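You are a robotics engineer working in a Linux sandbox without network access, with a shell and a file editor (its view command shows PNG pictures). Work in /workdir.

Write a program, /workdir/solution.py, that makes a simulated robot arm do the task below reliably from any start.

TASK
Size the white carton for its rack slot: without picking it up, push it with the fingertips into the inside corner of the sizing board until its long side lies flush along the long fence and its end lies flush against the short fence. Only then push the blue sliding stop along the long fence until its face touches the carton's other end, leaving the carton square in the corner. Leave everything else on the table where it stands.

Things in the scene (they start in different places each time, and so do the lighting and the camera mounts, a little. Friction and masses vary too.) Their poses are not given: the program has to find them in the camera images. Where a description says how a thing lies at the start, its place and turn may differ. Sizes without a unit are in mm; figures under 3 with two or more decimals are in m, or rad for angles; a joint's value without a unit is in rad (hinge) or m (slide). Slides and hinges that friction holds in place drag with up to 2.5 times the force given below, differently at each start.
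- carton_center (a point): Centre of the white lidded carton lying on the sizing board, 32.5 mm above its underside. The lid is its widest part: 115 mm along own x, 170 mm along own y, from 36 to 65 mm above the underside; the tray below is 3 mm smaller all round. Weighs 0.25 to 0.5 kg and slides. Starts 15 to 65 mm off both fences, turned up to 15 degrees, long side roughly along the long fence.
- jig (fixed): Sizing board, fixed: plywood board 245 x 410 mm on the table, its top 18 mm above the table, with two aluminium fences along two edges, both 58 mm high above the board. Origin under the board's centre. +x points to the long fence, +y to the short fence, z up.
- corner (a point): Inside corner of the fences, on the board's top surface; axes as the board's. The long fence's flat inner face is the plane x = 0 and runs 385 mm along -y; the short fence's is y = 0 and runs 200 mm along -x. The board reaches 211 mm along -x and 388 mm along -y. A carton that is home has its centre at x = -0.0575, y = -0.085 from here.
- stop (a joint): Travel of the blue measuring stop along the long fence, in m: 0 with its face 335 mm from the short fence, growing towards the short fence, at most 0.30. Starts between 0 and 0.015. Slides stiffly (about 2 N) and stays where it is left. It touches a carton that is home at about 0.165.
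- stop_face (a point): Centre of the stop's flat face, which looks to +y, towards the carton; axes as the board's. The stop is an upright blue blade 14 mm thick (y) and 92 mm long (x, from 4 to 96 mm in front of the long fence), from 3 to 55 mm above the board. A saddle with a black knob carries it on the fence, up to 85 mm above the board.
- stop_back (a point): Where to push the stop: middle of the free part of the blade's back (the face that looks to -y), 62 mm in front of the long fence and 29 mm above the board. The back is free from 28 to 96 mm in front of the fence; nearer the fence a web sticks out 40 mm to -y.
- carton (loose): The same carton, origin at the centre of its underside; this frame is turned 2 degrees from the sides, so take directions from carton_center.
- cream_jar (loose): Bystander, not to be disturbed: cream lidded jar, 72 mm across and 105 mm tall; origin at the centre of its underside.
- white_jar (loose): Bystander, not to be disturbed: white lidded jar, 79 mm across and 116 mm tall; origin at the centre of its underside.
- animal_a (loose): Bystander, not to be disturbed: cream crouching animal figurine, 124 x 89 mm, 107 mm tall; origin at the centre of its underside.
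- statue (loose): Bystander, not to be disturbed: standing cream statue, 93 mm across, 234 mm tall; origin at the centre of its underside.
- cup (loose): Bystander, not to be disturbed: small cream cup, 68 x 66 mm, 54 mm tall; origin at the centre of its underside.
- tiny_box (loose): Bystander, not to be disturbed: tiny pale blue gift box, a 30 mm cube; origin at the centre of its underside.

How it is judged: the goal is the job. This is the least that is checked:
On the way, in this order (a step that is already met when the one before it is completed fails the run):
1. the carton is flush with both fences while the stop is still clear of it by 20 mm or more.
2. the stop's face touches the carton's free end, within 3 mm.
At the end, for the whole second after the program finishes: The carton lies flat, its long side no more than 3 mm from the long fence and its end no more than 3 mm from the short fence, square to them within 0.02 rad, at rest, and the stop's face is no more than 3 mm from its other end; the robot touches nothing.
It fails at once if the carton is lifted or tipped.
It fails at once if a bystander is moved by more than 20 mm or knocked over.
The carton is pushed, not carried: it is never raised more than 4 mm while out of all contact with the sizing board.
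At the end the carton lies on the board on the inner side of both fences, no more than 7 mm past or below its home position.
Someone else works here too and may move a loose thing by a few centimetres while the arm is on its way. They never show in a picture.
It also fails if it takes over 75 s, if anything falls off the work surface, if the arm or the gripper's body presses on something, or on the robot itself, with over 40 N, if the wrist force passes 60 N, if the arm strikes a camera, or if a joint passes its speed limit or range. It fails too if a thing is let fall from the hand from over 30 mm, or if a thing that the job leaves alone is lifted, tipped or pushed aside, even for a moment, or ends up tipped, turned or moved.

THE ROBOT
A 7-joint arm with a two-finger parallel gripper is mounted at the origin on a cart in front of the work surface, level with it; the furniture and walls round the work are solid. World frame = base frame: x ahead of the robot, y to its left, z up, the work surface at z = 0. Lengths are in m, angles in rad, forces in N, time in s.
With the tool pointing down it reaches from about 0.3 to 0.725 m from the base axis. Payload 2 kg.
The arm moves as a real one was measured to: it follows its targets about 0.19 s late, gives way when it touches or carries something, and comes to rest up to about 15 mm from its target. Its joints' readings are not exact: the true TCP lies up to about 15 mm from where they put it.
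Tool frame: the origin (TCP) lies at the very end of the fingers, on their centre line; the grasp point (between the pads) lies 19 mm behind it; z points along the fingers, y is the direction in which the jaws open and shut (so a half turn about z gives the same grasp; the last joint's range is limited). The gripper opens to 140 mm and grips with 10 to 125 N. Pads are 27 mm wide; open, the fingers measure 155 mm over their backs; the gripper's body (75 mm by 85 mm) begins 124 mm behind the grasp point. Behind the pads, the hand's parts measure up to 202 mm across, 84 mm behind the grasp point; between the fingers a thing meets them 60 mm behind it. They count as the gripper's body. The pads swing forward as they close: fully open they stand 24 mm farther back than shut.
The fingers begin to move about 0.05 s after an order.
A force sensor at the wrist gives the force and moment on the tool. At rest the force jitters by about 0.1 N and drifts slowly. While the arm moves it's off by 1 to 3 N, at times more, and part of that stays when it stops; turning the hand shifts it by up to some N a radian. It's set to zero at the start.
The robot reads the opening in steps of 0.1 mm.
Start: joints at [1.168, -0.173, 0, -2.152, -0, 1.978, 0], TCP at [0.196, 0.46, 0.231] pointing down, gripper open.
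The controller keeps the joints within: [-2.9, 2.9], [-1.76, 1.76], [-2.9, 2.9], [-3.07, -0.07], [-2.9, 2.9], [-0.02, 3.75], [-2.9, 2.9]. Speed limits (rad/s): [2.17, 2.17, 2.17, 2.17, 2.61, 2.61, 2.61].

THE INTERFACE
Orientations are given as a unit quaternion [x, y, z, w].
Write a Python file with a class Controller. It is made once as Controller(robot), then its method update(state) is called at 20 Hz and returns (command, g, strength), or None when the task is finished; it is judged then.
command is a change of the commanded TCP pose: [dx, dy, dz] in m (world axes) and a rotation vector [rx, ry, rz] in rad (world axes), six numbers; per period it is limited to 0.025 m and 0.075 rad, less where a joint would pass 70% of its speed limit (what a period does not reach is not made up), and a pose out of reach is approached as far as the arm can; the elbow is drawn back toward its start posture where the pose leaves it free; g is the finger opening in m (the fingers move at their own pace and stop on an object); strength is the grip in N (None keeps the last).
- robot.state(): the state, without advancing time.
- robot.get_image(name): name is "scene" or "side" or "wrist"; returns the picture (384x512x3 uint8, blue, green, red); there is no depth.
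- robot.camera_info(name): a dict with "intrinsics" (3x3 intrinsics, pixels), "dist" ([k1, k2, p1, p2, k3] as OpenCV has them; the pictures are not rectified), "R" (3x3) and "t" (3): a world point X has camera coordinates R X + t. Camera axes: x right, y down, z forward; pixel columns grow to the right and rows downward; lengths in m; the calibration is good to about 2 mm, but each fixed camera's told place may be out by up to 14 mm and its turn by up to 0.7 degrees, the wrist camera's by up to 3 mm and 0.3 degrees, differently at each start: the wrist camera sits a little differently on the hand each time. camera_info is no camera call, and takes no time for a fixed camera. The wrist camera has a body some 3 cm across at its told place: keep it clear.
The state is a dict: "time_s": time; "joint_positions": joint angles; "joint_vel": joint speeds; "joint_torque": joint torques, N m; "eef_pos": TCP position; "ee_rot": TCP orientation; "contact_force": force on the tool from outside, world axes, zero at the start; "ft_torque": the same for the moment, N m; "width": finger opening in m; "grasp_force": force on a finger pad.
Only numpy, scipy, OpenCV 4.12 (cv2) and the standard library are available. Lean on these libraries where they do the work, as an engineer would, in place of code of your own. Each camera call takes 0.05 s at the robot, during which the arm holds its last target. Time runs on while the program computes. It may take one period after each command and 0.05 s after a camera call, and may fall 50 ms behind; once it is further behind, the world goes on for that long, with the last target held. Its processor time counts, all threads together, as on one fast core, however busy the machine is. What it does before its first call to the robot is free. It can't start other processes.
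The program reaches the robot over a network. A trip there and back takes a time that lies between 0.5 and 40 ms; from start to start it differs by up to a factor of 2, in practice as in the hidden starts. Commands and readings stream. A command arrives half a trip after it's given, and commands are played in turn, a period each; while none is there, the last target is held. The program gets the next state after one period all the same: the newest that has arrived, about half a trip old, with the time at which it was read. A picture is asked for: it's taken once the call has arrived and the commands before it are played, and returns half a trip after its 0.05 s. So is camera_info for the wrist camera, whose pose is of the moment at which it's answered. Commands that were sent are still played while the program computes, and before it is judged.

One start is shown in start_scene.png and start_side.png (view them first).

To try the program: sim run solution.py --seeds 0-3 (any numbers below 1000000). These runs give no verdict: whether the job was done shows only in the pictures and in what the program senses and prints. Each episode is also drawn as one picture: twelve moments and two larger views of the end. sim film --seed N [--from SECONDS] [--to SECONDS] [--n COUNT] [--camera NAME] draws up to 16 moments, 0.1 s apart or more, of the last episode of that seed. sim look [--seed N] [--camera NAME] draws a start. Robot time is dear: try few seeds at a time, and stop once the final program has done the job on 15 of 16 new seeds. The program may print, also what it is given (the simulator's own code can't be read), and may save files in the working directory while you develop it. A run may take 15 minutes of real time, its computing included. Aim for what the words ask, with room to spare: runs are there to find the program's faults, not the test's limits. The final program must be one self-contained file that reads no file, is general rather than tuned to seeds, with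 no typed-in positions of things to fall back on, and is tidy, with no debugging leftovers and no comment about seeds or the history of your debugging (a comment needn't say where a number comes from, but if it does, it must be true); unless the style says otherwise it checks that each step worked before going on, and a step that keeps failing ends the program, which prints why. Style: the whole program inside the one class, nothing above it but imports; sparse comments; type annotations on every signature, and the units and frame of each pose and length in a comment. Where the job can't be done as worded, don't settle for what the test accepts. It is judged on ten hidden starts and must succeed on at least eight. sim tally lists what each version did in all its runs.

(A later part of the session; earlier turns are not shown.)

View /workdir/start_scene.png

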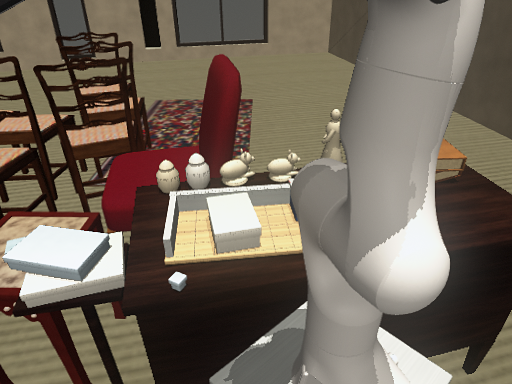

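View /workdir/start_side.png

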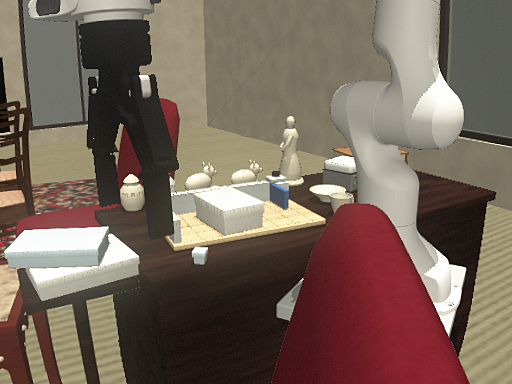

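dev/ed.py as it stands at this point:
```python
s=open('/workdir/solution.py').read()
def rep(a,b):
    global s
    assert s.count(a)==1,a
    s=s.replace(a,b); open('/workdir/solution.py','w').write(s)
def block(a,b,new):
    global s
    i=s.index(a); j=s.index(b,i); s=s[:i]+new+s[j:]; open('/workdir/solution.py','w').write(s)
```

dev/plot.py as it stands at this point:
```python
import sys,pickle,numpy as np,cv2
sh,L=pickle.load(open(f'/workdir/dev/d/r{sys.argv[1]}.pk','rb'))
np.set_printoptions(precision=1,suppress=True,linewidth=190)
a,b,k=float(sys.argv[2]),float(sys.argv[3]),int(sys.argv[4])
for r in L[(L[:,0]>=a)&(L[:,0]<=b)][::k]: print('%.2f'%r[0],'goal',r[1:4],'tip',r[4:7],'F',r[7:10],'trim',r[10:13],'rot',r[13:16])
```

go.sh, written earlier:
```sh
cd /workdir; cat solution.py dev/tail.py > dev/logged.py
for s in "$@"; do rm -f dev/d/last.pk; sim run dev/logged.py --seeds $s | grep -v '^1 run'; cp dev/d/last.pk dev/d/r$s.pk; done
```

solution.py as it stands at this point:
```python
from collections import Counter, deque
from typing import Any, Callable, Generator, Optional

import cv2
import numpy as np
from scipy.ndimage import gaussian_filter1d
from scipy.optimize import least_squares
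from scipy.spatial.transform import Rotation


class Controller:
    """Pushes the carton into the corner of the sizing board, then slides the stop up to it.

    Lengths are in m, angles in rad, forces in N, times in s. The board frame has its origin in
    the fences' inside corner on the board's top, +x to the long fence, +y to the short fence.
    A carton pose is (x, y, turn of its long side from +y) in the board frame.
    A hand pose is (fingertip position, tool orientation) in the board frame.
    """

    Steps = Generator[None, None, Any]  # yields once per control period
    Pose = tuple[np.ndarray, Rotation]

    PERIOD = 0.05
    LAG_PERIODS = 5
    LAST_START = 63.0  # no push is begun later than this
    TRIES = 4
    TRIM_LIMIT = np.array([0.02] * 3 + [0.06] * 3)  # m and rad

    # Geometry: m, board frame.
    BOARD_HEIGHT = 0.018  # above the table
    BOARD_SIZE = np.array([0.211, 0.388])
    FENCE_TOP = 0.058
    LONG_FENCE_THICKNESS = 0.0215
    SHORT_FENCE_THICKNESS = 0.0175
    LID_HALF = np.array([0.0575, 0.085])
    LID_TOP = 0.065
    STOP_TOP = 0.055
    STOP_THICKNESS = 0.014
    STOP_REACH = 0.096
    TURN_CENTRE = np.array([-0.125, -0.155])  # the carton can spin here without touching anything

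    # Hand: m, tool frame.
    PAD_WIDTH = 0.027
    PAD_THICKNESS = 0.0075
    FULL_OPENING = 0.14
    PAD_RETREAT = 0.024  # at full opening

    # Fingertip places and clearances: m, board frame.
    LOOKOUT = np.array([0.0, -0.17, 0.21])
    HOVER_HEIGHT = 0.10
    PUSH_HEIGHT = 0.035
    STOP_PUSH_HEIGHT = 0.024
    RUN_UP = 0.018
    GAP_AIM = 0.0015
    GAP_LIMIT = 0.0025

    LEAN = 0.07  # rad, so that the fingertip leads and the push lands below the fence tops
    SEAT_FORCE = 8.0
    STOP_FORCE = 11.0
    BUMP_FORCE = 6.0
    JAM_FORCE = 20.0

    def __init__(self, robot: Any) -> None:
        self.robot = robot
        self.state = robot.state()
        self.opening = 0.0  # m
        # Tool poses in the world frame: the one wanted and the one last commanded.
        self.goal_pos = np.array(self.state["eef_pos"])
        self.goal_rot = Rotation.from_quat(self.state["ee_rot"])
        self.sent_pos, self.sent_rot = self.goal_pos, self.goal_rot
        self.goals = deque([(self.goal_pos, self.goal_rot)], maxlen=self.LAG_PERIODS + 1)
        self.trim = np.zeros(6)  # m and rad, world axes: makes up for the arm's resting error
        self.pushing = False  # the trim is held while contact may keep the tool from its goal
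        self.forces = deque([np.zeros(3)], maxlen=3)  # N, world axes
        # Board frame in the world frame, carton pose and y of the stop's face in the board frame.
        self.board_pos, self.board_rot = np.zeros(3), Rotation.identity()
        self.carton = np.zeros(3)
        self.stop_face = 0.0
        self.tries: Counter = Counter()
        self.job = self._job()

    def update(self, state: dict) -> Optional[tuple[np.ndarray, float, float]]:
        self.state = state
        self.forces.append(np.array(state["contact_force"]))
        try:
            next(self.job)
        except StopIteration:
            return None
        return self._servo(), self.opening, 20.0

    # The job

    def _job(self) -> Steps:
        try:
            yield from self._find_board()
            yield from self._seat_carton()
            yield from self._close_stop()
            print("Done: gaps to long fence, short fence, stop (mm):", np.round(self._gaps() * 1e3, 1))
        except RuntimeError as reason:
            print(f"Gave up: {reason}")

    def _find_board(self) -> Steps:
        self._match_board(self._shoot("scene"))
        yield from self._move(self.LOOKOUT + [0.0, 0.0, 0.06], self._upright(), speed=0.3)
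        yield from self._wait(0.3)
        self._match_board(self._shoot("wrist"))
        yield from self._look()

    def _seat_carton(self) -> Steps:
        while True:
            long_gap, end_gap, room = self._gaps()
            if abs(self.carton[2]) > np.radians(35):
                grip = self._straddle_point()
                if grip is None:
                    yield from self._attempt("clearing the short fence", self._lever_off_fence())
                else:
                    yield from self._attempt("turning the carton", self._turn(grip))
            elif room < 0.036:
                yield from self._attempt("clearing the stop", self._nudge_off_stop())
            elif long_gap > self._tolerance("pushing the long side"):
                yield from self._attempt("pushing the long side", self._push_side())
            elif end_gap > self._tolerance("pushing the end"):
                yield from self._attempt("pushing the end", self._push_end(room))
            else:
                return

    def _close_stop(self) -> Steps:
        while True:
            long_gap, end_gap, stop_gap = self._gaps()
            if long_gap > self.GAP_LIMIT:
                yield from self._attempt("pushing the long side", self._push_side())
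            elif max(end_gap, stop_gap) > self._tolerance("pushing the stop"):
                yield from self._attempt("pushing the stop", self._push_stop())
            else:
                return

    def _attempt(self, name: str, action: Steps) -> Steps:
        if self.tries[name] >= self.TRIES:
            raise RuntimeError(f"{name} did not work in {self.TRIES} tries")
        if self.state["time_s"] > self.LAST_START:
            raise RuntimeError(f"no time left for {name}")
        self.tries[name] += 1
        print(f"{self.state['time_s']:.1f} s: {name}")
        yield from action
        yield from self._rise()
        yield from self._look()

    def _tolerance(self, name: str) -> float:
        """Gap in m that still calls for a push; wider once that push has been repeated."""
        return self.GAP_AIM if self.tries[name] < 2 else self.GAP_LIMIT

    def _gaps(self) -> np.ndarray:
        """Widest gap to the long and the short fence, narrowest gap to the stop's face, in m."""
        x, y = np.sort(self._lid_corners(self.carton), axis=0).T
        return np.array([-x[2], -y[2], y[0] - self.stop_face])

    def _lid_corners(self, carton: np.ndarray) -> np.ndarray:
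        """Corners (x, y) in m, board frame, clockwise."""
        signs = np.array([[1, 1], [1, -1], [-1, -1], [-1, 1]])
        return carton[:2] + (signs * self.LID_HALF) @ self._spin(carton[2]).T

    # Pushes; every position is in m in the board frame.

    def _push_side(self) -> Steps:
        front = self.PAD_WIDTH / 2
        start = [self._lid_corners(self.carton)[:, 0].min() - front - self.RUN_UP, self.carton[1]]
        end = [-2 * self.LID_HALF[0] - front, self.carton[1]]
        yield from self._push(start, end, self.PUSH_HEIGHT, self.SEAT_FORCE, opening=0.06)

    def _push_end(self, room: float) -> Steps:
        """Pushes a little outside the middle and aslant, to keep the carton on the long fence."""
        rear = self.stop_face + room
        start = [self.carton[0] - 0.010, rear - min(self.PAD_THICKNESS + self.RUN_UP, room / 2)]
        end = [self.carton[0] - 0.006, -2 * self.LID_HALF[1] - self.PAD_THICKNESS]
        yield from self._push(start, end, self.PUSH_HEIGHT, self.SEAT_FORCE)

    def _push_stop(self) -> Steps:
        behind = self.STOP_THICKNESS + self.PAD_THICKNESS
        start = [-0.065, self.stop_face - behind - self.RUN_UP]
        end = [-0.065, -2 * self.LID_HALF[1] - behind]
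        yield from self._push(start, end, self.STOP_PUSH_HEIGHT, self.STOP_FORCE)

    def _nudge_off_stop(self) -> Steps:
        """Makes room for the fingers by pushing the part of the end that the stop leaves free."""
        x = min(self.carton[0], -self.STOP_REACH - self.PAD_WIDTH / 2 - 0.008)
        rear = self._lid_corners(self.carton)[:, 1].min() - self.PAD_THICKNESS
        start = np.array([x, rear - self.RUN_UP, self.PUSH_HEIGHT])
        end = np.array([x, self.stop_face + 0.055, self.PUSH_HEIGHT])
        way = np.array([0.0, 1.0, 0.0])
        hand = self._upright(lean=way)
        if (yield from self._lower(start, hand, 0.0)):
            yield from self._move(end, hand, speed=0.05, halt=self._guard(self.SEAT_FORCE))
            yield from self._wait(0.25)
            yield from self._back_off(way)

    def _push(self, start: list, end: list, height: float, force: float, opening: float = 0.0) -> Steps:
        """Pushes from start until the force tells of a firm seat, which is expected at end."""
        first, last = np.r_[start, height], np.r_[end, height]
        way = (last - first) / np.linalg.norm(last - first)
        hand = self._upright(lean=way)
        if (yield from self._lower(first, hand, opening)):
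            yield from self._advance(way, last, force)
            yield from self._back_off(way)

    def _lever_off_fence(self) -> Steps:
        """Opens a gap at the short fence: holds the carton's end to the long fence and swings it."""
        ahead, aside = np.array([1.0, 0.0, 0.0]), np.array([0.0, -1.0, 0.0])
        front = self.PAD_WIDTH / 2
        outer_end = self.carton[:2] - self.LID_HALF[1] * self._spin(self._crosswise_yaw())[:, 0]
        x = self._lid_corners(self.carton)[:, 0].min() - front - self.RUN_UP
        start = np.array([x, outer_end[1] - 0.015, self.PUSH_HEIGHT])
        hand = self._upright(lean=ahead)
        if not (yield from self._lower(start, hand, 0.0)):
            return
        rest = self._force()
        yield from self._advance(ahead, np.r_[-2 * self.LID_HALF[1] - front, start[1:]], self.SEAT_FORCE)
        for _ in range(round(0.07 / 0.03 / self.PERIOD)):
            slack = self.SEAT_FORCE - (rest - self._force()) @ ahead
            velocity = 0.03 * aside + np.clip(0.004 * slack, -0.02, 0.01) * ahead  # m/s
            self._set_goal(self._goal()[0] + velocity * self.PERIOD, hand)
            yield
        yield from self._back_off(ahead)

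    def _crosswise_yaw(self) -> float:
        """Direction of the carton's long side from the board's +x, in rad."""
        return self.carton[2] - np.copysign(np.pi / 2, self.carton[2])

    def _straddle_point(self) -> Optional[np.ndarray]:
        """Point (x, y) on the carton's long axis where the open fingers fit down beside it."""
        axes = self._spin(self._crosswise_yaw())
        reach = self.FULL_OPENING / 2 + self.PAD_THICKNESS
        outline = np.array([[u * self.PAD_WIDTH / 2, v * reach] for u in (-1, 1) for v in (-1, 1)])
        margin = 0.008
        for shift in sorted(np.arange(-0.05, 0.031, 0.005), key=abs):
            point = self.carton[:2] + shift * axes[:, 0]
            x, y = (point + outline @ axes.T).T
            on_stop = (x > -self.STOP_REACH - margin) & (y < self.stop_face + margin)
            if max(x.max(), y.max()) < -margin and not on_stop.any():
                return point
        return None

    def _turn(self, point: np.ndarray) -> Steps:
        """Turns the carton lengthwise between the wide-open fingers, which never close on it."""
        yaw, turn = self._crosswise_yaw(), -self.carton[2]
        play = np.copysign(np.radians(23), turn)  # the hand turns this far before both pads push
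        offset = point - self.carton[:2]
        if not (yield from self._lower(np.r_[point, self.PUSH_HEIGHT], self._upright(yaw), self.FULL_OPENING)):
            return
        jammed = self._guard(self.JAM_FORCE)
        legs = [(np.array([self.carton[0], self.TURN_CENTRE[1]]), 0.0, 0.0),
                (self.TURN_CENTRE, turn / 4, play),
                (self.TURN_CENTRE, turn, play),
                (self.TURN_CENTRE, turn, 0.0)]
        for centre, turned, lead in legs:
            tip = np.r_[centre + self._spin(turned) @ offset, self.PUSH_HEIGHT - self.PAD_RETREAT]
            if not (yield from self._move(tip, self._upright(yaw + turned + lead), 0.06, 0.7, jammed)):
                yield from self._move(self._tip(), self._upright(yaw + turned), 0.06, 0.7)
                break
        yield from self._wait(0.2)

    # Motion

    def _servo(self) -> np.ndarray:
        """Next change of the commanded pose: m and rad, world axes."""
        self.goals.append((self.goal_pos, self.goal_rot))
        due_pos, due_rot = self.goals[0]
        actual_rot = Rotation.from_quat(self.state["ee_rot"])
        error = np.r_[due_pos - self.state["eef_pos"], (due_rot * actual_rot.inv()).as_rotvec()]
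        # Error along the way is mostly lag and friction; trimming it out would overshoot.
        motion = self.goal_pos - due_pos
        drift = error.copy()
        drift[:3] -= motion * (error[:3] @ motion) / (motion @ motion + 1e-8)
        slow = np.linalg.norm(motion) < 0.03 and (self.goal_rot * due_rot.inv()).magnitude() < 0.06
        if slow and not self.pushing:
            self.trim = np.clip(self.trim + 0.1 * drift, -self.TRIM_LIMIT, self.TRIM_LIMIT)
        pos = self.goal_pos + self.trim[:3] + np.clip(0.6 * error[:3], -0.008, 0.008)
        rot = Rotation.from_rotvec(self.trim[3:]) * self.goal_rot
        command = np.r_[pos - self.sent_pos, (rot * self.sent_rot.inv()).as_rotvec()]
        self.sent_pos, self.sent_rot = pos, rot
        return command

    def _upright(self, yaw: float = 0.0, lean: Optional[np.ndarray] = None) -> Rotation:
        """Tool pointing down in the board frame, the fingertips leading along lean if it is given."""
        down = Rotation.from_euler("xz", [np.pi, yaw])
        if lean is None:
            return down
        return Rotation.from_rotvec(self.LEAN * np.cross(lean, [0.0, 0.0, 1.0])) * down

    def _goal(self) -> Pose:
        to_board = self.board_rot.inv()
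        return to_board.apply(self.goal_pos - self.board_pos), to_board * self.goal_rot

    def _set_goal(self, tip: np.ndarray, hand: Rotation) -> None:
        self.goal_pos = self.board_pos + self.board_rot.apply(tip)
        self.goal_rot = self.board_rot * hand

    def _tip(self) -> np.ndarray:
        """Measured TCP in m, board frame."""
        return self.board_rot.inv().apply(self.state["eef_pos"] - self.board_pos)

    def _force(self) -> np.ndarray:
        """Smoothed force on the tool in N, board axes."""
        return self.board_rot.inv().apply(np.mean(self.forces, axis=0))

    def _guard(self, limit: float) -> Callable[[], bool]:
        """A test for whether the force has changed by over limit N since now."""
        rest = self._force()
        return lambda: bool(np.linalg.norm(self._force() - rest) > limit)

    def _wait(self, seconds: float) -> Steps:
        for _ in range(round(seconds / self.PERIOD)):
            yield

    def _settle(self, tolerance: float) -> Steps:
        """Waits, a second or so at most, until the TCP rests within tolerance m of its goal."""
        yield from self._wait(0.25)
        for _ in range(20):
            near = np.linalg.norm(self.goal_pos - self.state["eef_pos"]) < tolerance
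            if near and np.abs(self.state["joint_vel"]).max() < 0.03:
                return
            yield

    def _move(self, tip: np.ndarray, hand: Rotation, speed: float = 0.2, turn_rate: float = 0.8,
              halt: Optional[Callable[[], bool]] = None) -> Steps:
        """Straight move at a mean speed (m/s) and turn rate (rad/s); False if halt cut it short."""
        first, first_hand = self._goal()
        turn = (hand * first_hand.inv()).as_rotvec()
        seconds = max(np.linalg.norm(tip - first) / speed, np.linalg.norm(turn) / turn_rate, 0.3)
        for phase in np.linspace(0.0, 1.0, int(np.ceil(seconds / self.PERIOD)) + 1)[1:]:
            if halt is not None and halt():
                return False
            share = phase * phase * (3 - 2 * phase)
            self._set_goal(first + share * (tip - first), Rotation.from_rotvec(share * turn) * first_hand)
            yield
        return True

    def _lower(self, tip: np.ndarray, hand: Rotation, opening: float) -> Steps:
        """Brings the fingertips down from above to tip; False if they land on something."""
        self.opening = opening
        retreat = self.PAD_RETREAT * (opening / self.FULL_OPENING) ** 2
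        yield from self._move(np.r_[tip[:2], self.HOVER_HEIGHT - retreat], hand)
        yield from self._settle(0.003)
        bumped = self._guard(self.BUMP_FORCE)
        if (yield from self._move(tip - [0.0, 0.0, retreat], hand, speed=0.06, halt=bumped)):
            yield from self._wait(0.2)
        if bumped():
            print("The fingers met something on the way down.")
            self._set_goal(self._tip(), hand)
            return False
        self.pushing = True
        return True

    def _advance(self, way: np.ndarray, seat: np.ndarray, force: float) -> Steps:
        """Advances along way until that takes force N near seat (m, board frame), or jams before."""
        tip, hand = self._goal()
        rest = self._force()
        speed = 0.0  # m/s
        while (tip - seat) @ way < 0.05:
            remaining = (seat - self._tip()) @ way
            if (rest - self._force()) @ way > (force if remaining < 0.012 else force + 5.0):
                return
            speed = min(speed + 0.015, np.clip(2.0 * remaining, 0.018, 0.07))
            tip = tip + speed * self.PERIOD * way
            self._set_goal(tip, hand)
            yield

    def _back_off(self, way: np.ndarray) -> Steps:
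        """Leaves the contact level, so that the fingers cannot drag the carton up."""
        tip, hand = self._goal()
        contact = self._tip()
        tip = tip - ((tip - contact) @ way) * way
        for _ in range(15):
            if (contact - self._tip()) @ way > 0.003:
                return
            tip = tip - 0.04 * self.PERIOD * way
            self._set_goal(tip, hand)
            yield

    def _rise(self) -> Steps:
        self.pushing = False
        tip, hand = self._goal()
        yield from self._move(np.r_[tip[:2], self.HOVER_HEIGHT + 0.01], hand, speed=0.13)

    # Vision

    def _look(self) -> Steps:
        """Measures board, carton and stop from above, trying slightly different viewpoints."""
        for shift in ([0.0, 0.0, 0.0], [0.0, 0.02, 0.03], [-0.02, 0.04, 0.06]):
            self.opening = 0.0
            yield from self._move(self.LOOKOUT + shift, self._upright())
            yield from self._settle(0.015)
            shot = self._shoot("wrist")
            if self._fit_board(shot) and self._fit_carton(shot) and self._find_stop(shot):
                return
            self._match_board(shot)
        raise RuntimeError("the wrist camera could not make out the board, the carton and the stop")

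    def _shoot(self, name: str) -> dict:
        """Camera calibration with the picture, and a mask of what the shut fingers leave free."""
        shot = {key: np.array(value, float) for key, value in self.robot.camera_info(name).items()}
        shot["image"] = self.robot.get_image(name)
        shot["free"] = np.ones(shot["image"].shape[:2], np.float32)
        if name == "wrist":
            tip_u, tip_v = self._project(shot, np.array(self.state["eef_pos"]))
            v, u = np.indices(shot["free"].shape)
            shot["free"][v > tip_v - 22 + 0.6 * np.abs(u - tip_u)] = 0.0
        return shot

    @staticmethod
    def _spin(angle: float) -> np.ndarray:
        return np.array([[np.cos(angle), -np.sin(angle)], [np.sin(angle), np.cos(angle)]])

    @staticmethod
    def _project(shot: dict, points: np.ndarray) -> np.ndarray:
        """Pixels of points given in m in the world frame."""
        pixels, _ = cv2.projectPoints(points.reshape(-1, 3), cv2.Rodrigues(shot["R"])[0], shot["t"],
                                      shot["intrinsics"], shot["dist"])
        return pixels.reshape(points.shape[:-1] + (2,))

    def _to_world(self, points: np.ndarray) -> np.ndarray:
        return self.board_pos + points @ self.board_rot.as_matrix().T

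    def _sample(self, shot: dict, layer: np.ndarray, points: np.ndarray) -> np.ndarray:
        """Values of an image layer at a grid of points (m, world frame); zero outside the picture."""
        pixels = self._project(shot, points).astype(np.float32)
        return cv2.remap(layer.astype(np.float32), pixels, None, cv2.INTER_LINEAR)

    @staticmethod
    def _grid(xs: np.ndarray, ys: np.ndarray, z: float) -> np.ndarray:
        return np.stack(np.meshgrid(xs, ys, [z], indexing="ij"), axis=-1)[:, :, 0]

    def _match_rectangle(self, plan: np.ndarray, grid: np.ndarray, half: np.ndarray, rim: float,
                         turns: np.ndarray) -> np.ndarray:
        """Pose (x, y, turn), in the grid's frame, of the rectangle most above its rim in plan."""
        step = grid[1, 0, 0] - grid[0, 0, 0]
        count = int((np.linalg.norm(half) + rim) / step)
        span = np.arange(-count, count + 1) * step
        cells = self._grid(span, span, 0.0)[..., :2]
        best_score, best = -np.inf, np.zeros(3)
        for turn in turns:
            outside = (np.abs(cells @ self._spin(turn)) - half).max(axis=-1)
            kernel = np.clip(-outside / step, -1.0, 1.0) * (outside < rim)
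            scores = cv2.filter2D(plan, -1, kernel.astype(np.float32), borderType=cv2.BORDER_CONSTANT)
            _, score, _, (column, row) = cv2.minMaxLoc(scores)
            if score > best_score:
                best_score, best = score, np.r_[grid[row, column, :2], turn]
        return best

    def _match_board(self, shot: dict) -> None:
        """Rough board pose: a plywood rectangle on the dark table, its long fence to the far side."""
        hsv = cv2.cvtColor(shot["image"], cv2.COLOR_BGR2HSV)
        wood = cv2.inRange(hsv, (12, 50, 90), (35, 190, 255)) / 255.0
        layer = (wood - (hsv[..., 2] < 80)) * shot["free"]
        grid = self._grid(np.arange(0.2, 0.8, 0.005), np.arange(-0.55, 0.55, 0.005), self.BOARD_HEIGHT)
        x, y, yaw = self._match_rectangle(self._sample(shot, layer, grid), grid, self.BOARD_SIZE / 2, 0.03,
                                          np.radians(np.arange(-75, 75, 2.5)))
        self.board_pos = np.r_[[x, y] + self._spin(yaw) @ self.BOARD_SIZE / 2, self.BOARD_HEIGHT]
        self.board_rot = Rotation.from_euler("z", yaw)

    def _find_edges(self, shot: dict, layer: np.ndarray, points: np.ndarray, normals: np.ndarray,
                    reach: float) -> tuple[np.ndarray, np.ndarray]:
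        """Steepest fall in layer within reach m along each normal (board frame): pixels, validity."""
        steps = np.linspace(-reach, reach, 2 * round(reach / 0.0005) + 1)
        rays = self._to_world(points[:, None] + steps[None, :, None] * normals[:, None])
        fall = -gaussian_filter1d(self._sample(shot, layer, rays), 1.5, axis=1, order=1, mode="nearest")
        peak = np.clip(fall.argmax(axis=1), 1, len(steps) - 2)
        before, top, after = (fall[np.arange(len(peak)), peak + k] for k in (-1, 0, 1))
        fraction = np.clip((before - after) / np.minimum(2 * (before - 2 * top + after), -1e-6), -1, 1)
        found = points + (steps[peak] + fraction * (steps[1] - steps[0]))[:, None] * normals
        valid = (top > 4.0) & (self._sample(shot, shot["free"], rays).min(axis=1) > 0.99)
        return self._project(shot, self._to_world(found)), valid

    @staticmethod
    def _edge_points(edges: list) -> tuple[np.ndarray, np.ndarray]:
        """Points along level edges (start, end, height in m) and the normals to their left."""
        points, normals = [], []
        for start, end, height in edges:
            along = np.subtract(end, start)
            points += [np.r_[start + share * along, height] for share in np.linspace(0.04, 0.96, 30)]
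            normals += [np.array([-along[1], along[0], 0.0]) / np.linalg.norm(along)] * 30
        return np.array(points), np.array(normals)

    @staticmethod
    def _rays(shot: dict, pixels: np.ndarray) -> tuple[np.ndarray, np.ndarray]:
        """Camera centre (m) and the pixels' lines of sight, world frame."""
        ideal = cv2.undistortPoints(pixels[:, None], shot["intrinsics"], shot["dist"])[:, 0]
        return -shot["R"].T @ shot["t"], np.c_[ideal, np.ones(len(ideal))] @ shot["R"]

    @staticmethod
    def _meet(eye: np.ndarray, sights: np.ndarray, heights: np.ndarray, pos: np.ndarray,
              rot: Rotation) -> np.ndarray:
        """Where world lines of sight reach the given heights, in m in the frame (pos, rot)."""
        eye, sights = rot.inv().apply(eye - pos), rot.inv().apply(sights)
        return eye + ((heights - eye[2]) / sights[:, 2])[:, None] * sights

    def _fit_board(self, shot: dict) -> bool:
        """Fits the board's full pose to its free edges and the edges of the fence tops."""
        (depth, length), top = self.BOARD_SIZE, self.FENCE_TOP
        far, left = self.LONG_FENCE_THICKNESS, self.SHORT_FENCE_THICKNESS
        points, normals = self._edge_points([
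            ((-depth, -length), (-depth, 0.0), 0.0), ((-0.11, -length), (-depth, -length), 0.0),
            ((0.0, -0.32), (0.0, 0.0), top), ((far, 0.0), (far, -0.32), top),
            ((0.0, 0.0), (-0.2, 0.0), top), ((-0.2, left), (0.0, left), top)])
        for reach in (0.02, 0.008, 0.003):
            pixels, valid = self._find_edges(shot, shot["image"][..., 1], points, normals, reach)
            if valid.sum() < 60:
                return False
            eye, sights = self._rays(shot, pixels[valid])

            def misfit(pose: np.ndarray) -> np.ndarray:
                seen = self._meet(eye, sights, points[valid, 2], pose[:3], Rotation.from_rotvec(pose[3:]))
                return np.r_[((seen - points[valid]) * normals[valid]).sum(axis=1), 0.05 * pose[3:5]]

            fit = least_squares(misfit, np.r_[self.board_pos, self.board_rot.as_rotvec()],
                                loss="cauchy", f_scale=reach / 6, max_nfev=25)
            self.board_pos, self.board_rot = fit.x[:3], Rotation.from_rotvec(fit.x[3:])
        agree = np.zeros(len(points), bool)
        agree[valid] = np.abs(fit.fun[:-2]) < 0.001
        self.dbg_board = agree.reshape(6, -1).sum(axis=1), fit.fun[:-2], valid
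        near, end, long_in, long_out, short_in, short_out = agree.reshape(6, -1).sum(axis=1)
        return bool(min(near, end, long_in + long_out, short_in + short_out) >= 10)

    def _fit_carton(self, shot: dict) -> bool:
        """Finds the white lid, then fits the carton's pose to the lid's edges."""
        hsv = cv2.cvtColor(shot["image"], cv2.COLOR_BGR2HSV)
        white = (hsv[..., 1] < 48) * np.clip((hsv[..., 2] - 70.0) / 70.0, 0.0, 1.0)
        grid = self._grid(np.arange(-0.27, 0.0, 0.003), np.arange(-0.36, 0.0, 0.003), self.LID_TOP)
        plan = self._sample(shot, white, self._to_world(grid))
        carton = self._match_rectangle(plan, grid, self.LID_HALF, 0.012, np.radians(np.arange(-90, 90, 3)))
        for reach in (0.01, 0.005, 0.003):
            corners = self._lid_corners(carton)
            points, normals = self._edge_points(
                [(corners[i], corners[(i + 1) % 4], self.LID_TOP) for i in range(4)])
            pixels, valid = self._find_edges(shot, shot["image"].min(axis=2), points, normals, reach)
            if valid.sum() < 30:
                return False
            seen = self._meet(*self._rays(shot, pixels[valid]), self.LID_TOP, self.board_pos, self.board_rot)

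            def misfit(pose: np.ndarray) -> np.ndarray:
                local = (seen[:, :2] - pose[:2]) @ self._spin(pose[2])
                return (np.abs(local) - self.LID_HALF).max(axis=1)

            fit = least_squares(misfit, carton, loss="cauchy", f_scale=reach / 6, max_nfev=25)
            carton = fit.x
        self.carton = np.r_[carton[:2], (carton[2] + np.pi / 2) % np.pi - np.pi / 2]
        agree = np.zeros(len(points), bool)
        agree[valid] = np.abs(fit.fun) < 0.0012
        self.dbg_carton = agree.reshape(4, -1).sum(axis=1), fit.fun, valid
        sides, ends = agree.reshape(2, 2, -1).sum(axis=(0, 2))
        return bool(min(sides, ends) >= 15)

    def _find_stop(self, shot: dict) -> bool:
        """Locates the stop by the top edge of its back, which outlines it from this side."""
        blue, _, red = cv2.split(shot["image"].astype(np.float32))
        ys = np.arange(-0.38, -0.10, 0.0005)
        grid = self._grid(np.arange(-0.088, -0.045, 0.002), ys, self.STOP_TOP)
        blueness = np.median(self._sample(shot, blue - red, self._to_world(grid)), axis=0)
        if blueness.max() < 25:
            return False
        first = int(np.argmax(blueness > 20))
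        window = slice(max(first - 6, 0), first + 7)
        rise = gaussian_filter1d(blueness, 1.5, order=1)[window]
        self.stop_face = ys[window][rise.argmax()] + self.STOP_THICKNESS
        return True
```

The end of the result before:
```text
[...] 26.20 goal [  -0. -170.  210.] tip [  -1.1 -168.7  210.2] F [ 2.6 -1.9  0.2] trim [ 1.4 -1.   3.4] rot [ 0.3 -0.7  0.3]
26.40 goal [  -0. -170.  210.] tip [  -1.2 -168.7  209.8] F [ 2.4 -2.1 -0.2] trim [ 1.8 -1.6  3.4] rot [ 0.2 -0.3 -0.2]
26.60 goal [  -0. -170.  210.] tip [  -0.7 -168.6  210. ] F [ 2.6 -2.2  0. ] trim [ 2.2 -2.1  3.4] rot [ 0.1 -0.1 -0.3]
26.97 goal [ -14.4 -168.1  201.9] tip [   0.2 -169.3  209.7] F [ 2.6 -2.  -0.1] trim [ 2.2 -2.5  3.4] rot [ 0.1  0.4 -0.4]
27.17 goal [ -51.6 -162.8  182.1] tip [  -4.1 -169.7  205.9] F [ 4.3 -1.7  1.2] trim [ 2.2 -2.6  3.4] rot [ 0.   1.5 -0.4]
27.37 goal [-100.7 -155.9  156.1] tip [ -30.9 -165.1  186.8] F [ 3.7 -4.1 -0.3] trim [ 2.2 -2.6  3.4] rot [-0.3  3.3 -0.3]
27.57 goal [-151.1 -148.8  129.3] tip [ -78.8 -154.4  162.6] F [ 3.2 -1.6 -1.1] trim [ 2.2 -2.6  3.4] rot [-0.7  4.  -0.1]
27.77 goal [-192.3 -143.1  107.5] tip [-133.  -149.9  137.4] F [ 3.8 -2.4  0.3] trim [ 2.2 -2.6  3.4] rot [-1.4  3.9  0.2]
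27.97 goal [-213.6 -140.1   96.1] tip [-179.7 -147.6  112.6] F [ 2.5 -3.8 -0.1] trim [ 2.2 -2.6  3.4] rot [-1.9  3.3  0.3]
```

```bash
cd /workdir; cat > dev/e3.py <<'E'
from ed import *
rep("SEAT_FORCE = 8.0","LEVER_FORCE = 8.0\n    SEAT_FORCE = 12.0")
rep("STOP_FORCE = 11.0","STOP_FORCE = 13.0")
rep("start[1:]], self.SEAT_FORCE)","start[1:]], self.LEVER_FORCE)")
rep("slack = self.SEAT_FORCE","slack = self.LEVER_FORCE")
block("        for shift in sorted(","            x, y = (point","""        shifts = product(np.linspace(-0.025, 0.025, 11), np.linspace(-0.004, 0.004, 5))  # along, across
        for shift in sorted(shifts, key=lambda s: abs(s[0]) + 5 * abs(s[1])):
            point = self.carton[:2] + axes @ shift
""")
rep("from typing","from itertools import product\nfrom typing")
E
python3 dev/e3.py; bash dev/go.sh 92 39;  python3 dev/plot.py 92 7 17 3
```

```text
seed 92: ran (55.93 s, 0.72 s of it while the program computed)
  peaks (forces smoothed over 0.04 s; joint_speed as a share of its limit): {'wrist_N': 16.64, 'joint_speed': 0.54}
  printed:
       look t=5.0 n=3 board [ 628.9 -137.2   18.4] [ -0.9  -0.8 -33.1] carton [-99.5 -79.   88. ] gaps [ 16.6  24.5 186.6]
    5.0 s: clearing the short fence
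       contact z 35.9..38.2 (first 38.2) Fz -0.1..5.1 slideF 3.9 seat err 1.4
       seat tip [-185.3 -152.9   32.5] goal [-176.9 -161.4   35. ] F [-5.4  0.3  3.2]
       look t=15.3 n=4 board [ 629.5 -137.3   19.1] [ -0.8  -1.  -33.1] carton [-100.3 -110.7  -69. ] gaps [ 41.6  87.6 130.6]
    15.3 s: turning the carton
       look t=26.0 n=5 board [ 629.5 -137.    19.1] [ -0.8  -0.9 -33. ] carton [-120.3 -140.1   -5.8] gaps [71.7 61.4 95. ]
    26.0 s: pushing the long side
       contact z 31.9..33.7 (first 33.7) Fz -0.4..8.1 slideF 5.1 seat err 1.2
       seat tip [-127.3 -137.9   32.7] goal [-103.9 -140.1   30.6] F [-11.5  -0.6   8.3]
       look t=35.2 n=6 board [ 629.6 -137.1   19. ] [ -0.9  -1.  -33. ] carton [ -57.3 -135.3   -0.1] gaps [ -0.1  50.3 105.7]
    35.2 s: pushing the end
       contact z 37.6..38.1 (first 37.6) Fz -0.3..4.2 slideF 4.5 seat err 2.3
       seat tip [ -66.2 -175.    38.1] goal [ -61.8 -151.8   35. ] F [ -1.8 -13.4   4.1]
       look t=43.5 n=7 board [ 629.9 -136.8   19.2] [ -0.9  -1.  -33. ] carton [-57.4 -85.5   0. ] gaps [ -0.1   0.5 155.5]
    43.5 s: pushing the stop
       contact z 22.1..24.2 (first 24.2) Fz 0.5..5.3 slideF 3.6 seat err 0.6
       seat tip [ -61.9 -190.9   24.1] goal [ -65.  -166.6   24. ] F [ -0.  -14.3   3.2]
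       look t=54.4 n=8 board [ 629.9 -137.1   19.5] [ -0.8  -1.  -33.1] carton [-57.5 -85.4   0. ] gaps [0.1 0.5 0.5]
    Done: gaps to long fence, short fence, stop (mm): [0.1 0.5 0.5]
seed 92 drawn, picture: /workdir/pics/film_10_92.png
seed 39: ran (50.49 s, 0.72 s of it while the program computed)
  peaks (forces smoothed over 0.04 s; joint_speed as a share of its limit): {'wrist_N': 16.11, 'joint_speed': 0.55}
  printed:
       look t=8.0 n=4 board [ 639.9 -139.1   21.2] [ -0.9  -1.3 -33.5] carton [-114.9 -231.9   86.5] gaps [ 33.6 179.7  26. ]
    8.0 s: turning the carton
       look t=20.3 n=5 board [ 639.7 -138.    20.4] [ -0.9  -1.2 -33.3] carton [-121.3 -152.2    4.8] gaps [71.1 72.4 79.2]
    20.3 s: pushing the long side
       contact z 32.3..34.8 (first 34.8) Fz -0.9..8.1 slideF 3.4 seat err -0.3
       seat tip [-128.8 -150.4   33.1] goal [-104.9 -152.2   30.6] F [-11.5  -1.7   8.3]
       look t=29.4 n=6 board [ 639.7 -138.1   20.5] [ -0.9  -1.2 -33.3] carton [ -57.8 -157.2   -0.6] gaps [ 1.1 72.7 78.3]
    29.4 s: pushing the end
       contact z 37.7..38.3 (first 37.7) Fz -1.3..5.1 slideF 4.3 seat err 2.4
       seat tip [ -65.3 -175.    38.3] goal [ -62.6 -151.7   35. ] F [ -1.7 -13.1   4.7]
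       look t=38.2 n=7 board [ 639.8 -138.    21.4] [ -0.8  -1.4 -33.3] carton [-57.6 -85.    0.3] gaps [  0.6   0.3 150.2]
    38.2 s: pushing the stop
       contact z 23.6..24.9 (first 23.6) Fz 0.0..3.9 slideF 5.1 seat err 2.4
       seat tip [ -61.9 -189.1   24.9] goal [ -65. -164.   24.] F [  0.3 -13.7   2.5]
       look t=49.0 n=8 board [ 639.9 -138.    21. ] [ -0.9  -1.3 -33.3] carton [-57.4 -85.2   0.1] gaps [-0.   0.3  0.2]
    Done: gaps to long fence, short fence, stop (mm): [-0.   0.3  0.2]
seed 39 drawn, picture: /workdir/pics/film_11_39.png
7.03 goal [-218.   -90.9  100. ] tip [-219.1  -90.1  101.4] F [ 1.1 -1.1  0.4] trim [ 1.6 -0.8  3.2] rot [ 0.3 -0.2  0.4]
7.18 goal [-218.   -90.9   99.6] tip [-218.8  -89.9  101.3] F [ 0.9 -1.1  0.2] trim [ 1.9 -1.1  2.9] rot [ 0.3 -0.3  0.2]
7.33 goal [-218.   -90.9   94.3] tip [-219.2  -89.9  100.9] F [ 0.9 -0.8  0.2] trim [ 2.2 -1.4  2.9] rot [ 0.3 -0.3  0.1]
7.48 goal [-218.   -90.9   84.4] tip [-219.3  -90.   100.2] F [ 1.  -0.8  0.3] trim [ 2.6 -1.6  2.9] rot [ 0.3 -0.3  0. ]
7.63 goal [-218.   -90.9   71.9] tip [-219.3  -90.2   96.5] F [ 1.  -0.4  0.2] trim [ 3.  -1.9  2.9] rot [ 0.3 -0.6 -0. ]
7.78 goal [-218.   -90.9   58.7] tip [-219.4  -90.7   86.5] F [ 1.2 -1.1 -0.4] trim [ 3.4 -2.   2.9] rot [ 0.2 -0.7 -0. ]
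7.93 goal [-218.   -90.9   46.9] tip [-219.6  -91.5   72.4] F [ 0.8 -1.5  0.7] trim [ 3.9 -1.9  2.9] rot [ 0.1 -0.5 -0.1]
8.08 goal [-218.   -90.9   38.3] tip [-219.4  -91.7   58.5] F [ 1.  -1.1  0.8] trim [ 4.3 -1.7  2.9] rot [-0.1 -0.3 -0.1]
8.23 goal [-218.   -90.9   35. ] tip [-218.7  -91.3   47.4] F [ 1.2 -0.8  0.1] trim [ 4.6 -1.5  2.9] rot [-0.2 -0.  -0.1]
8.38 goal [-218.   -90.9   35. ] tip [-218.3  -91.1   39.7] F [ 0.8 -0.5  0.4] trim [ 4.8 -1.5  2.9] rot [-0.2  0.1 -0.1]
8.53 goal [-215.7  -90.9   35. ] tip [-218.4  -91.1   36.3] F [ 0.6 -0.9 -0.2] trim [ 4.8 -1.5  2.9] rot [-0.2  0.3 -0.1]
8.68 goal [-207.   -90.9   35. ] tip [-218.   -91.    36.3] F [ 0.9 -1.   0.3] trim [ 4.8 -1.5  2.9] rot [-0.2  0.2 -0.1]
8.83 goal [-196.9  -90.9   35. ] tip [-216.3  -91.3   36.8] F [ 0.5 -1.2  0.1] trim [ 4.8 -1.5  2.9] rot [-0.1  0.  -0.2]
8.98 goal [-188.3  -90.9   35. ] tip [-209.6  -91.4   38.6] F [ 0.7 -1.6  0.4] trim [ 4.8 -1.5  2.9] rot [-0.1 -0.2 -0.5]
9.13 goal [-182.6  -90.9   35. ] tip [-198.9  -90.8   39.7] F [ 1.  -1.1  0.2] trim [ 4.8 -1.5  2.9] rot [-0.  -0.5 -0.8]
9.28 goal [-179.5  -90.9   35. ] tip [-190.8  -90.4   38.2] F [-0.6 -1.7  1.5] trim [ 4.8 -1.5  2.9] rot [-0.1 -0.3 -1.1]
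9.43 goal [-176.8  -90.9   35. ] tip [-186.3  -90.2   36.3] F [-0.4 -1.1  1.1] trim [ 4.8 -1.5  2.9] rot [-0.2 -0.2 -1.2]
9.58 goal [-174.1  -90.9   35. ] tip [-183.   -89.9   36.1] F [-2.7 -2.6  2.9] trim [ 4.8 -1.5  2.9] rot [-0.1 -0.2 -1.4]
9.73 goal [-171.4  -90.9   35. ] tip [-182.4  -90.3   36. ] F [-3.7 -1.5  3. ] trim [ 4.8 -1.5  2.9] rot [-0.1 -0.2 -1.4]
9.88 goal [-168.7  -90.9   35. ] tip [-182.3  -90.4   36. ] F [-5.3 -1.4  3.8] trim [ 4.8 -1.5  2.9] rot [-0.2 -0.1 -1.4]
10.03 goal [-166.   -90.9   35. ] tip [-182.1  -90.5   36.1] F [-7.7 -0.   5.3] trim [ 4.8 -1.5  2.9] rot [-0.3  0.1 -1.3]
10.18 goal [-166.9  -95.4   35. ] tip [-182.   -90.7   36.1] F [-10.1   1.4   6.6] trim [ 4.8 -1.5  2.9] rot [-0.5  0.5 -1.2]
10.33 goal [-168.9  -99.9   35. ] tip [-182.   -90.9   36.2] F [-10.9   2.7   7.1] trim [ 4.8 -1.5  2.9] rot [-0.6  0.7 -1. ]
10.48 goal [-171.  -104.4   35. ] tip [-182.   -91.    36.1] F [-10.5   2.7   6.8] trim [ 4.8 -1.5  2.9] rot [-0.6  0.7 -0.8]
10.63 goal [-173.3 -108.9   35. ] tip [-182.   -91.6   36.1] F [-11.5   5.4   8.3] trim [ 4.8 -1.5  2.9] rot [-0.7  0.8 -0.5]
10.78 goal [-175.8 -113.4   35. ] tip [-182.3  -93.4   35.6] F [-10.6   5.6   8. ] trim [ 4.8 -1.5  2.9] rot [-0.7  0.9 -0.3]
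10.93 goal [-177.2 -117.9   35. ] tip [-183.2 -100.2   34. ] F [-8.4  3.9  5.3] trim [ 4.8 -1.5  2.9] rot [-0.8  1.1 -0.4]
11.08 goal [-177.9 -122.4   35. ] tip [-184.2 -108.9   32.9] F [-8.1  2.8  6. ] trim [ 4.8 -1.5  2.9] rot [-0.8  1.3 -0.6]
11.23 goal [-177.9 -126.9   35. ] tip [-185.1 -115.2   32.9] F [-6.8  1.8  4.3] trim [ 4.8 -1.5  2.9] rot [-0.8  1.4 -0.7]
11.38 goal [-177.5 -131.4   35. ] tip [-185.5 -119.5   32.9] F [-6.7  1.3  3.8] trim [ 4.8 -1.5  2.9] rot [-0.8  1.4 -0.8]
11.53 goal [-177.4 -135.9   35. ] tip [-185.7 -123.2   32.8] F [-7.2  1.9  4.4] trim [ 4.8 -1.5  2.9] rot [-0.9  1.5 -0.8]
11.68 goal [-177.5 -140.4   35. ] tip [-185.9 -127.7   32.8] F [-8.   2.1  4.7] trim [ 4.8 -1.5  2.9] rot [-0.9  1.5 -0.8]
11.83 goal [-177.9 -144.9   35. ] tip [-186.  -132.9   32.7] F [-7.8  1.4  4.7] trim [ 4.8 -1.5  2.9] rot [-0.9  1.6 -0.8]
11.98 goal [-178.1 -149.4   35. ] tip [-186.  -138.1   32.7] F [-7.3  0.9  3.9] trim [ 4.8 -1.5  2.9] rot [-0.9  1.6 -0.8]
12.13 goal [-178.1 -153.9   35. ] tip [-185.9 -143.    32.6] F [-6.7  1.1  3.9] trim [ 4.8 -1.5  2.9] rot [-0.9  1.6 -0.9]
12.28 goal [-177.5 -158.4   35. ] tip [-185.7 -147.9   32.6] F [-5.8  0.8  3.1] trim [ 4.8 -1.5  2.9] rot [-0.9  1.7 -0.9]
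12.43 goal [-187.3 -161.4   35. ] tip [-185.3 -152.9   32.5] F [-5.6 -0.1  3.3] trim [ 4.8 -1.5  2.9] rot [-0.9  1.7 -1. ]
12.58 goal [-193.3 -161.4   35. ] tip [-185.2 -157.6   32.4] F [-1.6 -0.3  1.5] trim [ 4.8 -1.5  2.9] rot [-0.9  1.7 -1.1]
12.73 goal [-199.3 -161.4   35. ] tip [-185.3 -160.    32.9] F [ 0.4 -1.2 -0.1] trim [ 4.8 -1.5  2.9] rot [-0.7  1.1 -1.3]
12.88 goal [-203.3 -161.4   36.5] tip [-188.4 -160.9   34. ] F [ 1.5 -0.8  0.9] trim [ 4.8 -1.5  2.9] rot [-0.5  0.7 -1.3]
13.03 goal [-203.3 -161.4   54.4] tip [-197.9 -161.3   33.9] F [ 0.7 -0.7 -0.2] trim [ 3.9 -1.6  2.5] rot [-0.5  0.7 -1.2]
13.18 goal [-203.3 -161.4   81.8] tip [-200.5 -160.8   38.7] F [ 0.5  0.3 -1.2] trim [ 3.6 -1.6  2.5] rot [-0.3  0.1 -1. ]
13.33 goal [-203.3 -161.4  104.4] tip [-199.3 -161.3   54.3] F [ 0.7 -1.5 -0.4] trim [ 3.6 -1.6  2.5] rot [-0.3 -0.5 -0.8]
13.48 goal [-202.2 -161.5  110.6] tip [-199.  -162.9   81. ] F [ 0.8 -1.8 -0.2] trim [ 2.7 -1.3  2.5] rot [-0.4 -0.8 -0.6]
13.63 goal [-187.  -162.1  118. ] tip [-197.5 -163.4  107.2] F [ 0.4 -0.9  2.7] trim [ 1.3 -0.8  3.6] rot [-0.5 -1.8 -0.5]
13.78 goal [-158.3 -163.3  132.2] tip [-196.5 -163.7  117.9] F [ 1.  -1.4  0.2] trim [ 1.3 -0.6  3.6] rot [-0.5 -2.7 -0.3]
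13.93 goal [-121.4 -164.9  150.3] tip [-185.9 -162.9  125.5] F [-0.8 -1.9  0.1] trim [ 1.3 -0.6  3.6] rot [-0.5 -3.3  0.1]
14.08 goal [ -81.9 -166.5  169.7] tip [-157.5 -163.8  141.6] F [0.  0.2 1. ] trim [ 1.3 -0.6  3.6] rot [-0.5 -3.9  0.1]
14.23 goal [ -45.  -168.1  187.8] tip [-117.1 -167.2  163.4] F [-1.1 -1.2  0.6] trim [ 1.3 -0.6  3.6] rot [-0.4 -4.2  0. ]
14.38 goal [ -16.3 -169.3  202. ] tip [ -76.4 -170.2  182. ] F [ 1.1 -1.8  0.4] trim [ 1.3 -0.6  3.6] rot [-0.5 -3.9 -0.1]
14.53 goal [  -1.1 -170.   209.4] tip [ -41.6 -171.3  195.1] F [ 2.6 -0.9  0.9] trim [ 1.3 -0.6  3.6] rot [-0.6 -3.2 -0.2]
14.68 goal [   0. -170.  210.] tip [ -15.  -171.4  204.7] F [ 2.1  0.2 -1.2] trim [1.7 0.1 2.9] rot [-0.8 -2.3 -0.2]
14.83 goal [   0. -170.  210.] tip [  -1.1 -171.7  209.2] F [ 2.2 -0.7  0.5] trim [1.9 0.6 2.8] rot [-0.8 -1.5 -0.1]
14.98 goal [   0. -170.  210.] tip [   1.6 -171.8  209.3] F [ 0.7 -1.2  0.2] trim [1.5 1.2 3. ] rot [-0.7 -0.6 -0.1]
15.13 goal [   0. -170.  210.] tip [   0.3 -171.6  209.1] F [ 0.7 -1.2 -0.3] trim [1.2 1.7 3.3] rot [-0.5 -0.1 -0.1]
15.28 goal [  -1.1 -169.3  208.5] tip [  -1.  -171.2  209.6] F [ 1.  -0.8 -0.2] trim [1.4 2.1 3.4] rot [-0.3  0.2 -0.2]
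15.62 goal [ -12.9 -162.4  192.8] tip [  -0.4 -171.   210.2] F [ 0.8 -1.   0.2] trim [1.6 2.4 3.4] rot [-0.2  0.2 -2.6]
15.78 goal [ -33.9 -150.   164.7] tip [  -2.9 -168.6  207. ] F [ 1.7 -1.2  2.2] trim [1.6 2.4 3.4] rot [-0.2  0.6 -6.1]
15.93 goal [ -58.6 -135.4  131.7] tip [ -12.2 -159.9  188.6] F [ 2.9 -1.9  1.2] trim [1.6 2.4 3.4] rot [-0.2  1.3 -8.3]
16.07 goal [ -81.4 -121.9  101.2] tip [ -30.3 -145.8  154.4] F [ 1.2 -0.6 -0.1] trim [1.6 2.4 3.4] rot [-0.2  1.8 -8.7]
16.23 goal [ -96.9 -112.8   80.6] tip [ -57.6 -129.5  117.8] F [ 1.1 -3.1 -0.4] trim [1.6 2.4 3.4] rot [-0.2  2.3 -7. ]
16.38 goal [-100.3 -110.7   76. ] tip [ -84.  -116.3   90.5] F [0.2 0.1 0.3] trim [1.2 2.2 3.6] rot [-0.1  2.5 -3.4]
16.52 goal [-100.3 -110.7   76. ] tip [ -98.8 -110.8   76.5] F [-0.   0.5 -0.9] trim [0.7 2.  3.8] rot [-0.   2.3 -0.9]
16.68 goal [-100.3 -110.7   76. ] tip [-100.2 -110.5   74.2] F [ 0.9 -0.7 -0.4] trim [0.7 1.9 4.3] rot [ 0.1  1.6 -0.1]
16.82 goal [-100.3 -110.7   76. ] tip [ -98.5 -110.2   75.9] F [ 1.1 -0.6  0.5] trim [0.4 1.8 4.5] rot [0.3 0.8 0.2]
16.98 goal [-100.3 -110.7   76. ] tip [ -98.4 -110.2   77.1] F [ 0.9 -0.9  0.6] trim [-0.2  1.6  4.3] rot [0.4 0.3 0.2]
```

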